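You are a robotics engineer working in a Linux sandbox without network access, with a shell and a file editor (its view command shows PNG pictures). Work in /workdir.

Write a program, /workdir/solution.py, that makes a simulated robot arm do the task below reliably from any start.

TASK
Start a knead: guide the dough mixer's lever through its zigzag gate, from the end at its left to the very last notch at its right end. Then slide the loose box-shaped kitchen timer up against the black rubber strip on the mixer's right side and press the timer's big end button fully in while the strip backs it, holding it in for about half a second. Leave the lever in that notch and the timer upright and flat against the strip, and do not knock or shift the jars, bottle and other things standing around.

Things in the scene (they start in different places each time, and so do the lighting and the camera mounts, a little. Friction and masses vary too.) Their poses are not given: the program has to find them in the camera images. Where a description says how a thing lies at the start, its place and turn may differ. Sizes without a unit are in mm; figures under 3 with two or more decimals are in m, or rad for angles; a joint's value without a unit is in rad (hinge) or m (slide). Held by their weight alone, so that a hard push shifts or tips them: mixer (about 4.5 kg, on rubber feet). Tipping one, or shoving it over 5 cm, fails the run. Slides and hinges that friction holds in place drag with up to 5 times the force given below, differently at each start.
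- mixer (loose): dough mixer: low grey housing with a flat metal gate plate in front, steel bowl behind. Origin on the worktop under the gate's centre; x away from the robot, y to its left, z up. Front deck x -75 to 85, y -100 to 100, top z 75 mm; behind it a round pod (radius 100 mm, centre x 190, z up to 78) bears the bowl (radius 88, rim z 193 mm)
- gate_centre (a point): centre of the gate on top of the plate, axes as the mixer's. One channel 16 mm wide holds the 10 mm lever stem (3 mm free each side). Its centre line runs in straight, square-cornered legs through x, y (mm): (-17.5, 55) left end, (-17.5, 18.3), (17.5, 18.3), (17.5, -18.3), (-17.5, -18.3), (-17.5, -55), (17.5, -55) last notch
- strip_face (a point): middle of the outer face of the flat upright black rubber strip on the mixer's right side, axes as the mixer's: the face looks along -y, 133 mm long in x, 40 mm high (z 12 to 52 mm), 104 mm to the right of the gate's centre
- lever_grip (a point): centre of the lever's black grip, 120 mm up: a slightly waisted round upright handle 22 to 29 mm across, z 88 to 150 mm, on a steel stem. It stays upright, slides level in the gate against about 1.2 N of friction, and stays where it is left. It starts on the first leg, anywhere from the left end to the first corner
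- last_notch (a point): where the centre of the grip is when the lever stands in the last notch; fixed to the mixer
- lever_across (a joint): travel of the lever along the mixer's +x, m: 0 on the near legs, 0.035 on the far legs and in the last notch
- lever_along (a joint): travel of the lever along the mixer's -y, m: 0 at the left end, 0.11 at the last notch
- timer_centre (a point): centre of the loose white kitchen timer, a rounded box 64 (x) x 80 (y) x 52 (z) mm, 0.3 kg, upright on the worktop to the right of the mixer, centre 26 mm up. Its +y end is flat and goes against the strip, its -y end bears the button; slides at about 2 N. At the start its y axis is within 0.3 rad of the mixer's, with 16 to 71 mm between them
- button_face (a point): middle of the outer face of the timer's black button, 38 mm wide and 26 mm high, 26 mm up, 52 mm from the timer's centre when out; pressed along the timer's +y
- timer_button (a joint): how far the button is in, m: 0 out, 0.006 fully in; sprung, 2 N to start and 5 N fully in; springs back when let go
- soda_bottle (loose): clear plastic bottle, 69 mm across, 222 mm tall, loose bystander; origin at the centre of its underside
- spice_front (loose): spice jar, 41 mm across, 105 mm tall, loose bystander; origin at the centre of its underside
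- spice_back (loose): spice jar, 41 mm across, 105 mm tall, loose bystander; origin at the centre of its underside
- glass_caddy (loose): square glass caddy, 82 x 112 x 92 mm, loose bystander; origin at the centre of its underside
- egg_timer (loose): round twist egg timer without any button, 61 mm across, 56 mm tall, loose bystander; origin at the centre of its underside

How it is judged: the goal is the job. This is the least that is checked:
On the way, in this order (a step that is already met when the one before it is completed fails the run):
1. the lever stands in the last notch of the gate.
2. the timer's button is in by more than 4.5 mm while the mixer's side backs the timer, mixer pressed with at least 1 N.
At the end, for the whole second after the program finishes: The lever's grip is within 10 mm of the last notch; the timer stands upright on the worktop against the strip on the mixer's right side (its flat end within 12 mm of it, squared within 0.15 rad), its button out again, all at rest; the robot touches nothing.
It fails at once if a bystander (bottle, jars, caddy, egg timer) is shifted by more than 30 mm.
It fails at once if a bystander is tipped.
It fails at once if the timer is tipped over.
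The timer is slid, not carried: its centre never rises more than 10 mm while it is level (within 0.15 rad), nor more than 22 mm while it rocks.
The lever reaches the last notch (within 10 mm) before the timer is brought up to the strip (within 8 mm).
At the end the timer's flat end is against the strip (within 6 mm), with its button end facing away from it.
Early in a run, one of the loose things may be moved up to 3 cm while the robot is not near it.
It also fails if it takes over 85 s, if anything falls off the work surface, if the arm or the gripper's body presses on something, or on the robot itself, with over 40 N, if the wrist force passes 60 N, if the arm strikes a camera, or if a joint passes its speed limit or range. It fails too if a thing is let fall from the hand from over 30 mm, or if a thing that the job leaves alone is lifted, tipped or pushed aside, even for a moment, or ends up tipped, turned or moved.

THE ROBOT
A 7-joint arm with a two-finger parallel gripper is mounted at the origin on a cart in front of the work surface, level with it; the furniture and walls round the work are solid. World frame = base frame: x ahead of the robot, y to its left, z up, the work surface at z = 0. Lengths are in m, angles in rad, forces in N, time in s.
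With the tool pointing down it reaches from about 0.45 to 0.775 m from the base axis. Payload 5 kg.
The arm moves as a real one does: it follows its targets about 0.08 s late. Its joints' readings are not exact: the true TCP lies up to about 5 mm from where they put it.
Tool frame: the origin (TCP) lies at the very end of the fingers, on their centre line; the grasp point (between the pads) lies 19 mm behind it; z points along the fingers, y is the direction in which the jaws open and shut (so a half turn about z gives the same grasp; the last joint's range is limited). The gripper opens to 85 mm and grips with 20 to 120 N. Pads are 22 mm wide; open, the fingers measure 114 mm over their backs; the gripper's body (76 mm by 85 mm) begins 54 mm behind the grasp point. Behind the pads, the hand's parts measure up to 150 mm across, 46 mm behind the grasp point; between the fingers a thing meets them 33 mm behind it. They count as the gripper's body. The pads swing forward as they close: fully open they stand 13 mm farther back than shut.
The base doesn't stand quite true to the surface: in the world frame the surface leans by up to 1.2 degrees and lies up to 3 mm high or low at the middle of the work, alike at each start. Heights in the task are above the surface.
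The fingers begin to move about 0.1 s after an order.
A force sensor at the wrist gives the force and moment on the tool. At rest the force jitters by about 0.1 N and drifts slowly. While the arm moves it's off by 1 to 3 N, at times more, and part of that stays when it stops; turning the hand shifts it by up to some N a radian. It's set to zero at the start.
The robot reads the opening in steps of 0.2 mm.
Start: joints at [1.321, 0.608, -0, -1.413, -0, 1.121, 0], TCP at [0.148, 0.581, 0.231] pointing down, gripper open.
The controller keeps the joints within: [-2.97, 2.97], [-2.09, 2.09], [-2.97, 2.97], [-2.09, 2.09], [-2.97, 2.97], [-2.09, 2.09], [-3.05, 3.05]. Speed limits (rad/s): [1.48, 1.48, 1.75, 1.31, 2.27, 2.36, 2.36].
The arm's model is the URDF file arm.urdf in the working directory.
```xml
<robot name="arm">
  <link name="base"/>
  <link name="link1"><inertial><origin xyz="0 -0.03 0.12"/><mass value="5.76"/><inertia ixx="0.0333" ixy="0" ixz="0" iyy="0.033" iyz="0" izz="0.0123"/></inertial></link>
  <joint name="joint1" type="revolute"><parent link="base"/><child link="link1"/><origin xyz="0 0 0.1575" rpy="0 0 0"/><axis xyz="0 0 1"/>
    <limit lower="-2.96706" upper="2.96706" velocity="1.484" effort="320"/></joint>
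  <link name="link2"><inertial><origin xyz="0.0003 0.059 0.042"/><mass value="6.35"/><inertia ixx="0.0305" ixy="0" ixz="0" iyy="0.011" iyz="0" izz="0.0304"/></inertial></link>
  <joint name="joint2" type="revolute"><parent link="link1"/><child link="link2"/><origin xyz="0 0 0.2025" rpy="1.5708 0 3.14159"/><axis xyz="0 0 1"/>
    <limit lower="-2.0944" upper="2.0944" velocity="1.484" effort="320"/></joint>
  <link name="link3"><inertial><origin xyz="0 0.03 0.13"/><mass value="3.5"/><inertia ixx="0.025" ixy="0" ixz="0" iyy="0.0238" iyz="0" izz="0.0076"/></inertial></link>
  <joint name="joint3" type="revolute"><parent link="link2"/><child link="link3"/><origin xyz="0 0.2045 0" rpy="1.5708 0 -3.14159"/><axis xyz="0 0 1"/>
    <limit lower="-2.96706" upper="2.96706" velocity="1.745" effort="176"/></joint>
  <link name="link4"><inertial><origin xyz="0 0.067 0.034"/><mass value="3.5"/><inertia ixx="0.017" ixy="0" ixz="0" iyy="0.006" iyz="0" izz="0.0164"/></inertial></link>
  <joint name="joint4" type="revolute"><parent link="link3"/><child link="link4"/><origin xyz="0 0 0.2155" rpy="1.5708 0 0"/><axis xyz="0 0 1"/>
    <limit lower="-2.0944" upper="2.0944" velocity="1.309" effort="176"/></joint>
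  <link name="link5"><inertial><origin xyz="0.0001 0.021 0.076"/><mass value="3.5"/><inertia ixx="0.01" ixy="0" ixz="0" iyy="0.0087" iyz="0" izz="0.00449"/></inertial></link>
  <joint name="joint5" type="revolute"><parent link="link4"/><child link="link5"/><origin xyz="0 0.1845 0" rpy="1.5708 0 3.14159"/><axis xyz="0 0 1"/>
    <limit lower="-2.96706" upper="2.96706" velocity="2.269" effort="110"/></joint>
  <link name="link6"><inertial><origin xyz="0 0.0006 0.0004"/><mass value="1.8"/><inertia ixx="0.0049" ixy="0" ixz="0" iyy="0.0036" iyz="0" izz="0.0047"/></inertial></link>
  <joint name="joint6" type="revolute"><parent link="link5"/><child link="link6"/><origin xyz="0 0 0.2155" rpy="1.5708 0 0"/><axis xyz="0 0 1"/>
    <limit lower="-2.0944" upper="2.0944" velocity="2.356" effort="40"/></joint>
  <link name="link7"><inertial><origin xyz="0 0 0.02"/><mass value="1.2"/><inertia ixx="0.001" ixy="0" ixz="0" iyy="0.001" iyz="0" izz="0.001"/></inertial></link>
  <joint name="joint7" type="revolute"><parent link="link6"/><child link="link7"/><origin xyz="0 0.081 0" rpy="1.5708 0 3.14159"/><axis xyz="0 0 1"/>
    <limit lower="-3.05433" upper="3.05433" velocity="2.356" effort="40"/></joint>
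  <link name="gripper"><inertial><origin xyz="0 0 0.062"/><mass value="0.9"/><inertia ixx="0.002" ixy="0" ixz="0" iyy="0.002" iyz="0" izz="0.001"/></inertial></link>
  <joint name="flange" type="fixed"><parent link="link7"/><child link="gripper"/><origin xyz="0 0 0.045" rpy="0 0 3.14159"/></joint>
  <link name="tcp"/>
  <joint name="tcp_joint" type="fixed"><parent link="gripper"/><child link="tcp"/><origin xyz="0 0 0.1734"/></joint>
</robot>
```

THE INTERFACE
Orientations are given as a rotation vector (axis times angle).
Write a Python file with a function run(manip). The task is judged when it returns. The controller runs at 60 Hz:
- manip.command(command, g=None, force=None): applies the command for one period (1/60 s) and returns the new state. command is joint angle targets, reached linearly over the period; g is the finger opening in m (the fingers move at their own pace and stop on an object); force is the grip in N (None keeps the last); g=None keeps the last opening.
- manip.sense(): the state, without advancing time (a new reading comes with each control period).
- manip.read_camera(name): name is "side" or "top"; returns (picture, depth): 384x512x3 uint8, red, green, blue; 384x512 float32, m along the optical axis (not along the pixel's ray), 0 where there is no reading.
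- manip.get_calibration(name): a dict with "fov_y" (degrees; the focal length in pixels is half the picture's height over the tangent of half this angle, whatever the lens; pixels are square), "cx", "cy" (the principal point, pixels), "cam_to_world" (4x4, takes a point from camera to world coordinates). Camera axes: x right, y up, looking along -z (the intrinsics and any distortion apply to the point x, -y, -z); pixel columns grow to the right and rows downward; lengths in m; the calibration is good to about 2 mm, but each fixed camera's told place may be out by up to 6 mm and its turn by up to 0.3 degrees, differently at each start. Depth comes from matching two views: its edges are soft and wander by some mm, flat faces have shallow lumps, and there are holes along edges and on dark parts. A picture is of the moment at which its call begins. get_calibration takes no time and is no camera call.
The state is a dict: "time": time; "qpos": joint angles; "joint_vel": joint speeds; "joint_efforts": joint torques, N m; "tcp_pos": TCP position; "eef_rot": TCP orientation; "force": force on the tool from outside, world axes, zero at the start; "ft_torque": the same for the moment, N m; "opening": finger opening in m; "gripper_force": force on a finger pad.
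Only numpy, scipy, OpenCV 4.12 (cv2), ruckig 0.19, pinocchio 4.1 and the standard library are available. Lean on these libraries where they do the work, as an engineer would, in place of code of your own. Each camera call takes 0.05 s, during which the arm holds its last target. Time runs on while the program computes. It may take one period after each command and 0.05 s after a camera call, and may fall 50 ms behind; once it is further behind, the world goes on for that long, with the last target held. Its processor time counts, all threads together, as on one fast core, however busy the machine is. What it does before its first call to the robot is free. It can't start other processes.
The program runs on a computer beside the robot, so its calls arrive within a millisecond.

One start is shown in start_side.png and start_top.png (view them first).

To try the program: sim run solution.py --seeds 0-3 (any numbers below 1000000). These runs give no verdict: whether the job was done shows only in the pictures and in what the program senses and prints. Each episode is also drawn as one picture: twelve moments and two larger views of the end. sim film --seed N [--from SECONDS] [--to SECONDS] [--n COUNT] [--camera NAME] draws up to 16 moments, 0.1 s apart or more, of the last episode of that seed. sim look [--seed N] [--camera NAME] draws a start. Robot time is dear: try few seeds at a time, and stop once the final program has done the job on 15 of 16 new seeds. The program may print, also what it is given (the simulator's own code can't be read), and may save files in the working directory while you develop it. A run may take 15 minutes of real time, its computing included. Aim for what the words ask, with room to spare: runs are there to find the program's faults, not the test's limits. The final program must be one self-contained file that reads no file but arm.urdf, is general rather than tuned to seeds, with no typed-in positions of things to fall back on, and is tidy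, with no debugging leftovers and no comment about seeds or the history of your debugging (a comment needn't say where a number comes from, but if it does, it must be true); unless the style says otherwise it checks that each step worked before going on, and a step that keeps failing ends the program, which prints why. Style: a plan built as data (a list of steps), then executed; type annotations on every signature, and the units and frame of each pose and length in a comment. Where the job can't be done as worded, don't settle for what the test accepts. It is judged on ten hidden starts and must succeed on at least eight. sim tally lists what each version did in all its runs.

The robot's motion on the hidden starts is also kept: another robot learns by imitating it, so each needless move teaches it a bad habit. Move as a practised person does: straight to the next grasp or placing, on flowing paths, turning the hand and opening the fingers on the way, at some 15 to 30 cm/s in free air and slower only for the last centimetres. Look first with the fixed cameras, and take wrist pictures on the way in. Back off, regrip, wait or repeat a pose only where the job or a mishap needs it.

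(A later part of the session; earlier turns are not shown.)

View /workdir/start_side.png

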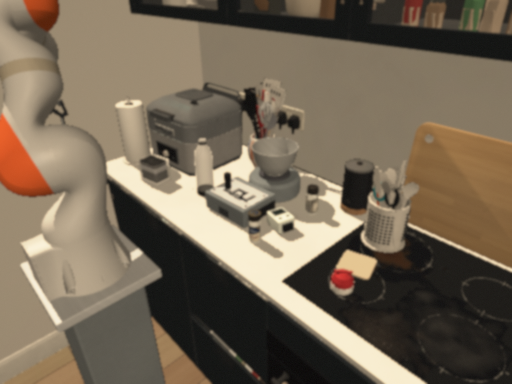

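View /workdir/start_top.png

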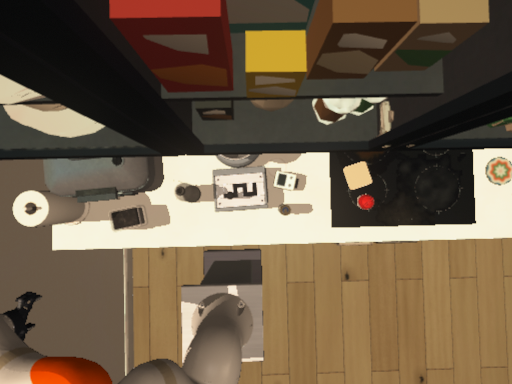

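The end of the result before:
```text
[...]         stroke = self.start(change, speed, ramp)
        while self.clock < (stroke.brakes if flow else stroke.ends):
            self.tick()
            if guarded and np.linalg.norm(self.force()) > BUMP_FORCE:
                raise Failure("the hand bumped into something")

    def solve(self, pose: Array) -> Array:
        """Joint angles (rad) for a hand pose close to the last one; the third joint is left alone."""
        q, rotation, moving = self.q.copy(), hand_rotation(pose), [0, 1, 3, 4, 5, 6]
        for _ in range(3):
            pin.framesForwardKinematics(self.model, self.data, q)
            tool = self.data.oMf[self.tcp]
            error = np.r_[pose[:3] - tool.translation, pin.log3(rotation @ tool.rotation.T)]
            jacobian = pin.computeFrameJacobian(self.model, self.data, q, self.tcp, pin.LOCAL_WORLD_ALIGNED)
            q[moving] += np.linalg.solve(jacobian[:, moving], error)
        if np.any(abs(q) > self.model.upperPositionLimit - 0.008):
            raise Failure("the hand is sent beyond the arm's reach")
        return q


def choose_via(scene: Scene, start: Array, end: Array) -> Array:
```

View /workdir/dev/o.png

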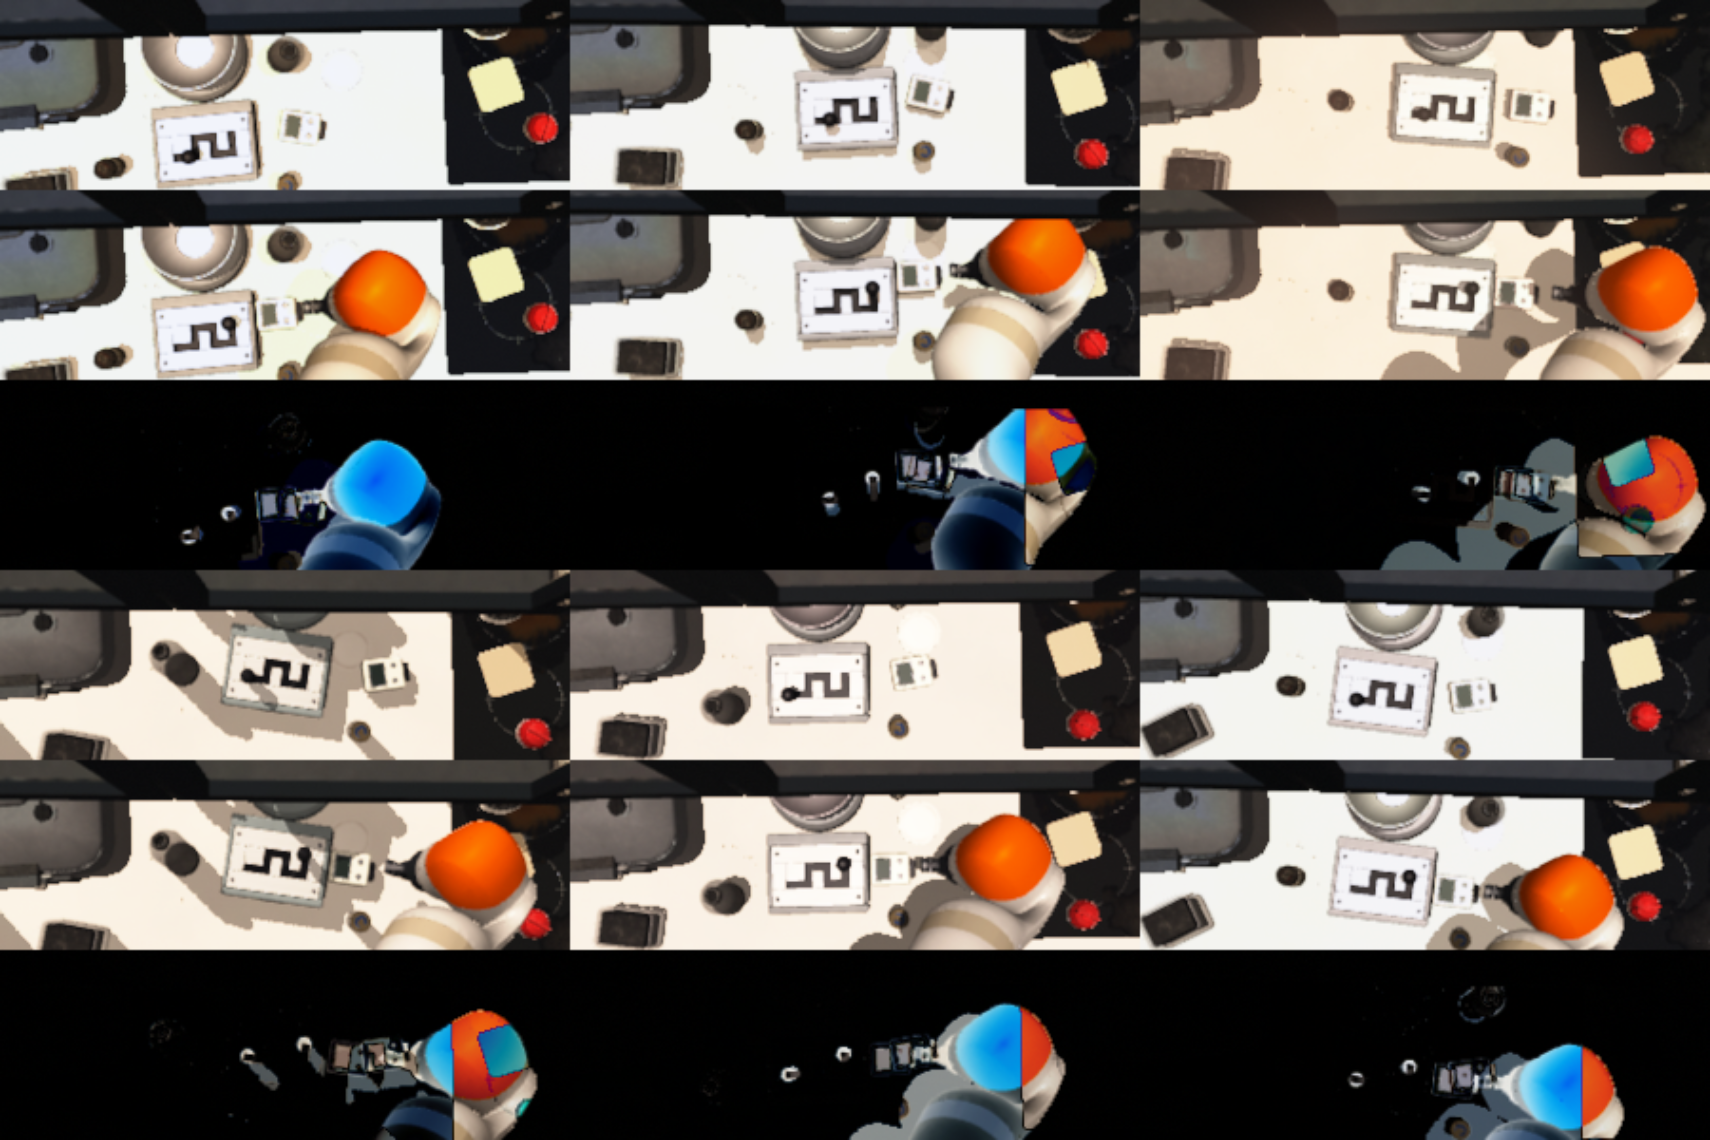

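```bash
cd /workdir; sim run solution.py --seeds 100-107
```

```text
seed 100: ran (17.58 s, 0.33 s of it while the program computed)
  peaks (forces smoothed over 0.04 s; joint_speed as a share of its limit): {'wrist_N': 9.99, 'joint_speed': 0.57}
  printed:
    Done: the lever is 0.0 mm from the last notch; the timer is -0.5 mm from the strip and -0.026 rad askew; its button was held in.
seed 101: ran (17.87 s, 0.35 s of it while the program computed)
  peaks (forces smoothed over 0.04 s; joint_speed as a share of its limit): {'wrist_N': 9.96, 'joint_speed': 0.66}
  printed:
    Done: the lever is 0.0 mm from the last notch; the timer is -0.1 mm from the strip and -0.008 rad askew; its button was held in.
seed 102: ran (17.43 s, 0.28 s of it while the program computed)
  peaks (forces smoothed over 0.04 s; joint_speed as a share of its limit): {'wrist_N': 10.4, 'joint_speed': 0.55}
  printed:
    Done: the lever is 0.0 mm from the last notch; the timer is 0.1 mm from the strip and -0.008 rad askew; its button was held in.
seed 103: ran (17.8 s, 0.32 s of it while the program computed)
  peaks (forces smoothed over 0.04 s; joint_speed as a share of its limit): {'wrist_N': 9.59, 'joint_speed': 0.54}
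  printed:
    Done: the lever is 0.0 mm from the last notch; the timer is -0.2 mm from the strip and 0.012 rad askew; its button was held in.
seed 104: ran (17.44 s, 0.24 s of it while the program computed)
  peaks (forces smoothed over 0.04 s; joint_speed as a share of its limit): {'wrist_N': 9.73, 'joint_speed': 0.5}
  printed:
    Done: the lever is 0.0 mm from the last notch; the timer is -0.4 mm from the strip and -0.031 rad askew; its button was held in.
seed 105: ran (16.81 s, 0.33 s of it while the program computed)
  peaks (forces smoothed over 0.04 s; joint_speed as a share of its limit): {'wrist_N': 10.28, 'joint_speed': 0.48}
  printed:
    Done: the lever is 0.0 mm from the last notch; the timer is 0.2 mm from the strip and -0.030 rad askew; its button was held in.
seed 106: ran (17.87 s, 0.33 s of it while the program computed)
  peaks (forces smoothed over 0.04 s; joint_speed as a share of its limit): {'wrist_N': 10.0, 'joint_speed': 0.51}
  printed:
    Done: the lever is 0.0 mm from the last notch; the timer is -0.8 mm from the strip and -0.001 rad askew; its button was held in.
seed 107: ran (18.31 s, 0.28 s of it while the program computed)
  peaks (forces smoothed over 0.04 s; joint_speed as a share of its limit): {'wrist_N': 10.0, 'joint_speed': 0.57}
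  printed:
    Done: the lever is 0.0 mm from the last notch; the timer is -0.3 mm from the strip and 0.003 rad askew; its button was held in.
seed 100 drawn, picture: /workdir/pics/film_35_100.png
seed 101 drawn, picture: /workdir/pics/film_35_101.png
seed 102 drawn, picture: /workdir/pics/film_35_102.png
seed 103 drawn, picture: /workdir/pics/film_35_103.png
seed 104 drawn, picture: /workdir/pics/film_35_104.png
seed 105 drawn, picture: /workdir/pics/film_35_105.png
seed 106 drawn, picture: /workdir/pics/film_35_106.png
seed 107 drawn, picture: /workdir/pics/film_35_107.png
8 run
```

```bash
cd /workdir; sim run solution.py --seeds 108-115 | grep -v drawn; python - <<'E'
import cv2,glob,numpy as np
fs=sorted(glob.glob('pics/film_*_1[01][0-9].png'),key=lambda f:f[-7:]);print(len(fs))
T=[]
for f in fs:
    im=cv2.imread(f);a=cv2.resize(im[70:170,75:235],(320,200),interpolation=cv2.INTER_CUBIC)[:, :300];b=im[815:1015,750:1070][:, :300];c=im[845:995,150:450]
    t=np.vstack([a,b,c]);cv2.putText(t,f[-7:-4],(4,18),0,.6,(0,0,255),2);T.append(t)
cv2.imwrite('dev/e1.png',np.vstack([np.hstack(T[:4]),np.hstack(T[4:8])]));cv2.imwrite('dev/e2.png',np.vstack([np.hstack(T[8:12]),np.hstack(T[12:])]))
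E
sim tally
```

View /workdir/dev/e1.png

View /workdir/dev/e2.png

```text
seed 108: ran (18.23 s, 0.33 s of it while the program computed)
  peaks (forces smoothed over 0.04 s; joint_speed as a share of its limit): {'wrist_N': 9.7, 'joint_speed': 0.56}
  printed:
    Done: the lever is 0.0 mm from the last notch; the timer is 0.3 mm from the strip and 0.006 rad askew; its button was held in.
seed 109: ran (18.19 s, 0.34 s of it while the program computed)
  peaks (forces smoothed over 0.04 s; joint_speed as a share of its limit): {'wrist_N': 9.58, 'joint_speed': 0.51}
  printed:
    Done: the lever is 0.0 mm from the last notch; the timer is -0.6 mm from the strip and 0.013 rad askew; its button was held in.
seed 110: ran (19.5 s, 0.3 s of it while the program computed)
  peaks (forces smoothed over 0.04 s; joint_speed as a share of its limit): {'wrist_N': 9.71, 'joint_speed': 0.61}
  printed:
    Done: the lever is 0.0 mm from the last notch; the timer is -1.3 mm from the strip and -0.011 rad askew; its button was held in.
seed 111: ran (17.99 s, 0.36 s of it while the program computed)
  peaks (forces smoothed over 0.04 s; joint_speed as a share of its limit): {'wrist_N': 9.7, 'joint_speed': 0.61}
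  printed:
    Done: the lever is 0.0 mm from the last notch; the timer is -0.5 mm from the strip and 0.001 rad askew; its button was held in.
seed 112: ran (17.91 s, 0.33 s of it while the program computed)
  peaks (forces smoothed over 0.04 s; joint_speed as a share of its limit): {'wrist_N': 9.75, 'joint_speed': 0.54}
  printed:
    Done: the lever is 0.0 mm from the last notch; the timer is -0.3 mm from the strip and -0.006 rad askew; its button was held in.
seed 113: ran (18.15 s, 0.32 s of it while the program computed)
  peaks (forces smoothed over 0.04 s; joint_speed as a share of its limit): {'wrist_N': 9.94, 'joint_speed': 0.61}
  printed:
    Done: the lever is 0.0 mm from the last notch; the timer is 1.2 mm from the strip and -0.002 rad askew; its button was held in.
seed 114: ran (17.69 s, 0.28 s of it while the program computed)
  peaks (forces smoothed over 0.04 s; joint_speed as a share of its limit): {'wrist_N': 9.83, 'joint_speed': 0.53}
  printed:
    Done: the lever is 0.0 mm from the last notch; the timer is 0.6 mm from the strip and -0.004 rad askew; its button was held in.
seed 115: ran (18.26 s, 0.34 s of it while the program computed)
  peaks (forces smoothed over 0.04 s; joint_speed as a share of its limit): {'wrist_N': 10.25, 'joint_speed': 0.58}
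  printed:
    Done: the lever is 0.0 mm from the last notch; the timer is 0.3 mm from the strip and -0.014 rad askew; its button was held in.
8 run
16
version 1, dev/grab.py: 4 runs, on seeds 0-3; peak wrist force 0 N, highest fall 0 mm, largest shift of a thing to be left alone 3 mm
version 2, dev/grab2.py: 10 runs, on seeds 4-13; peak wrist force 0 N, highest fall 0 mm, largest shift of a thing to be left alone 12 mm
version 3, dev/logged.py: 2 runs, on seeds 1-2; peak wrist force 13 N, highest fall 0 mm, largest shift of a thing to be left alone 2 mm
version 4, dev/logged.py: 4 runs, on seeds 2-5; peak wrist force 11 N, highest fall 0 mm, largest shift of a thing to be left alone 9 mm
version 5, dev/logged.py: 5 runs, on seeds 3,8-11; peak wrist force 12 N, highest fall 0 mm, largest shift of a thing to be left alone 12 mm
version 6, dev/logged.py: 1 runs, on seeds 12; peak wrist force 12 N, highest fall 0 mm, largest shift of a thing to be left alone 8 mm
version 7, dev/logged.py: 1 runs, on seeds 13; peak wrist force 19 N, highest fall 0 mm, largest shift of a thing to be left alone 10 mm
version 8, solution.py as it stands: 16 runs, on seeds 100-115; peak wrist force 10 N, highest fall 0 mm, largest shift of a thing to be left alone 12 mm
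```

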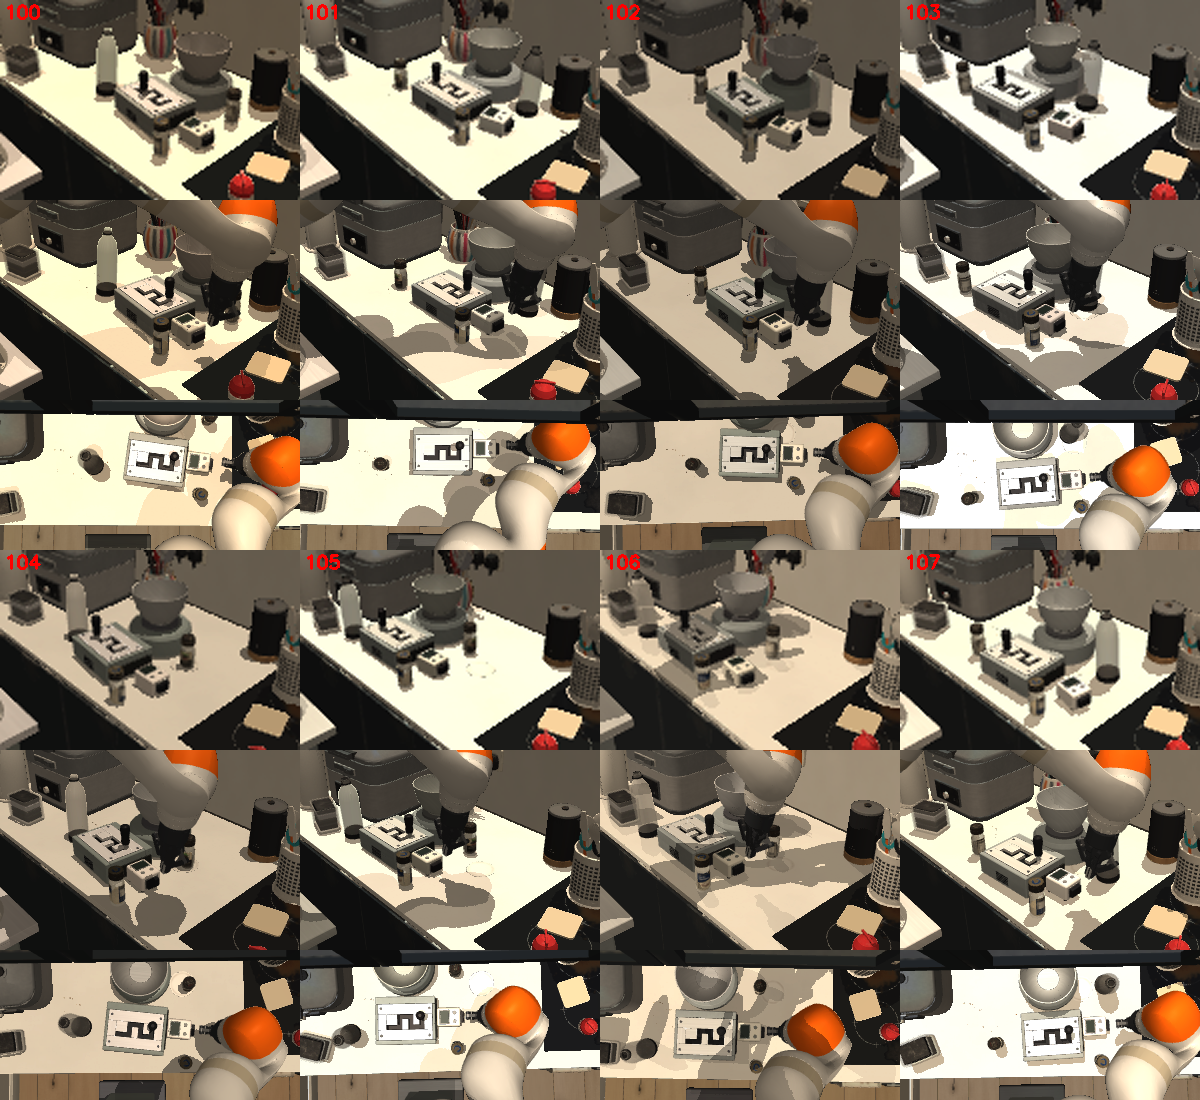

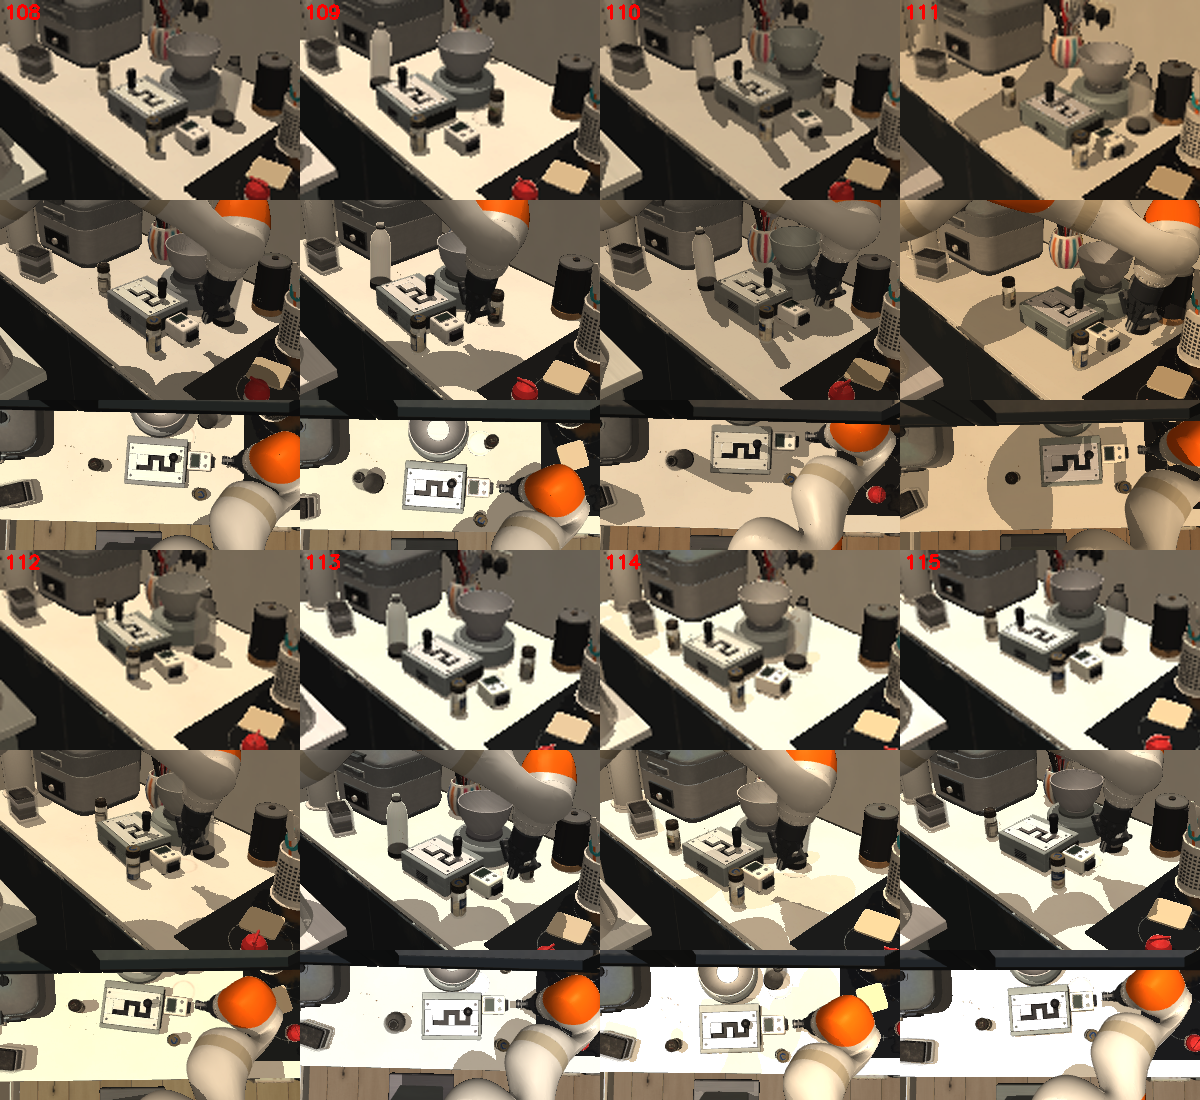

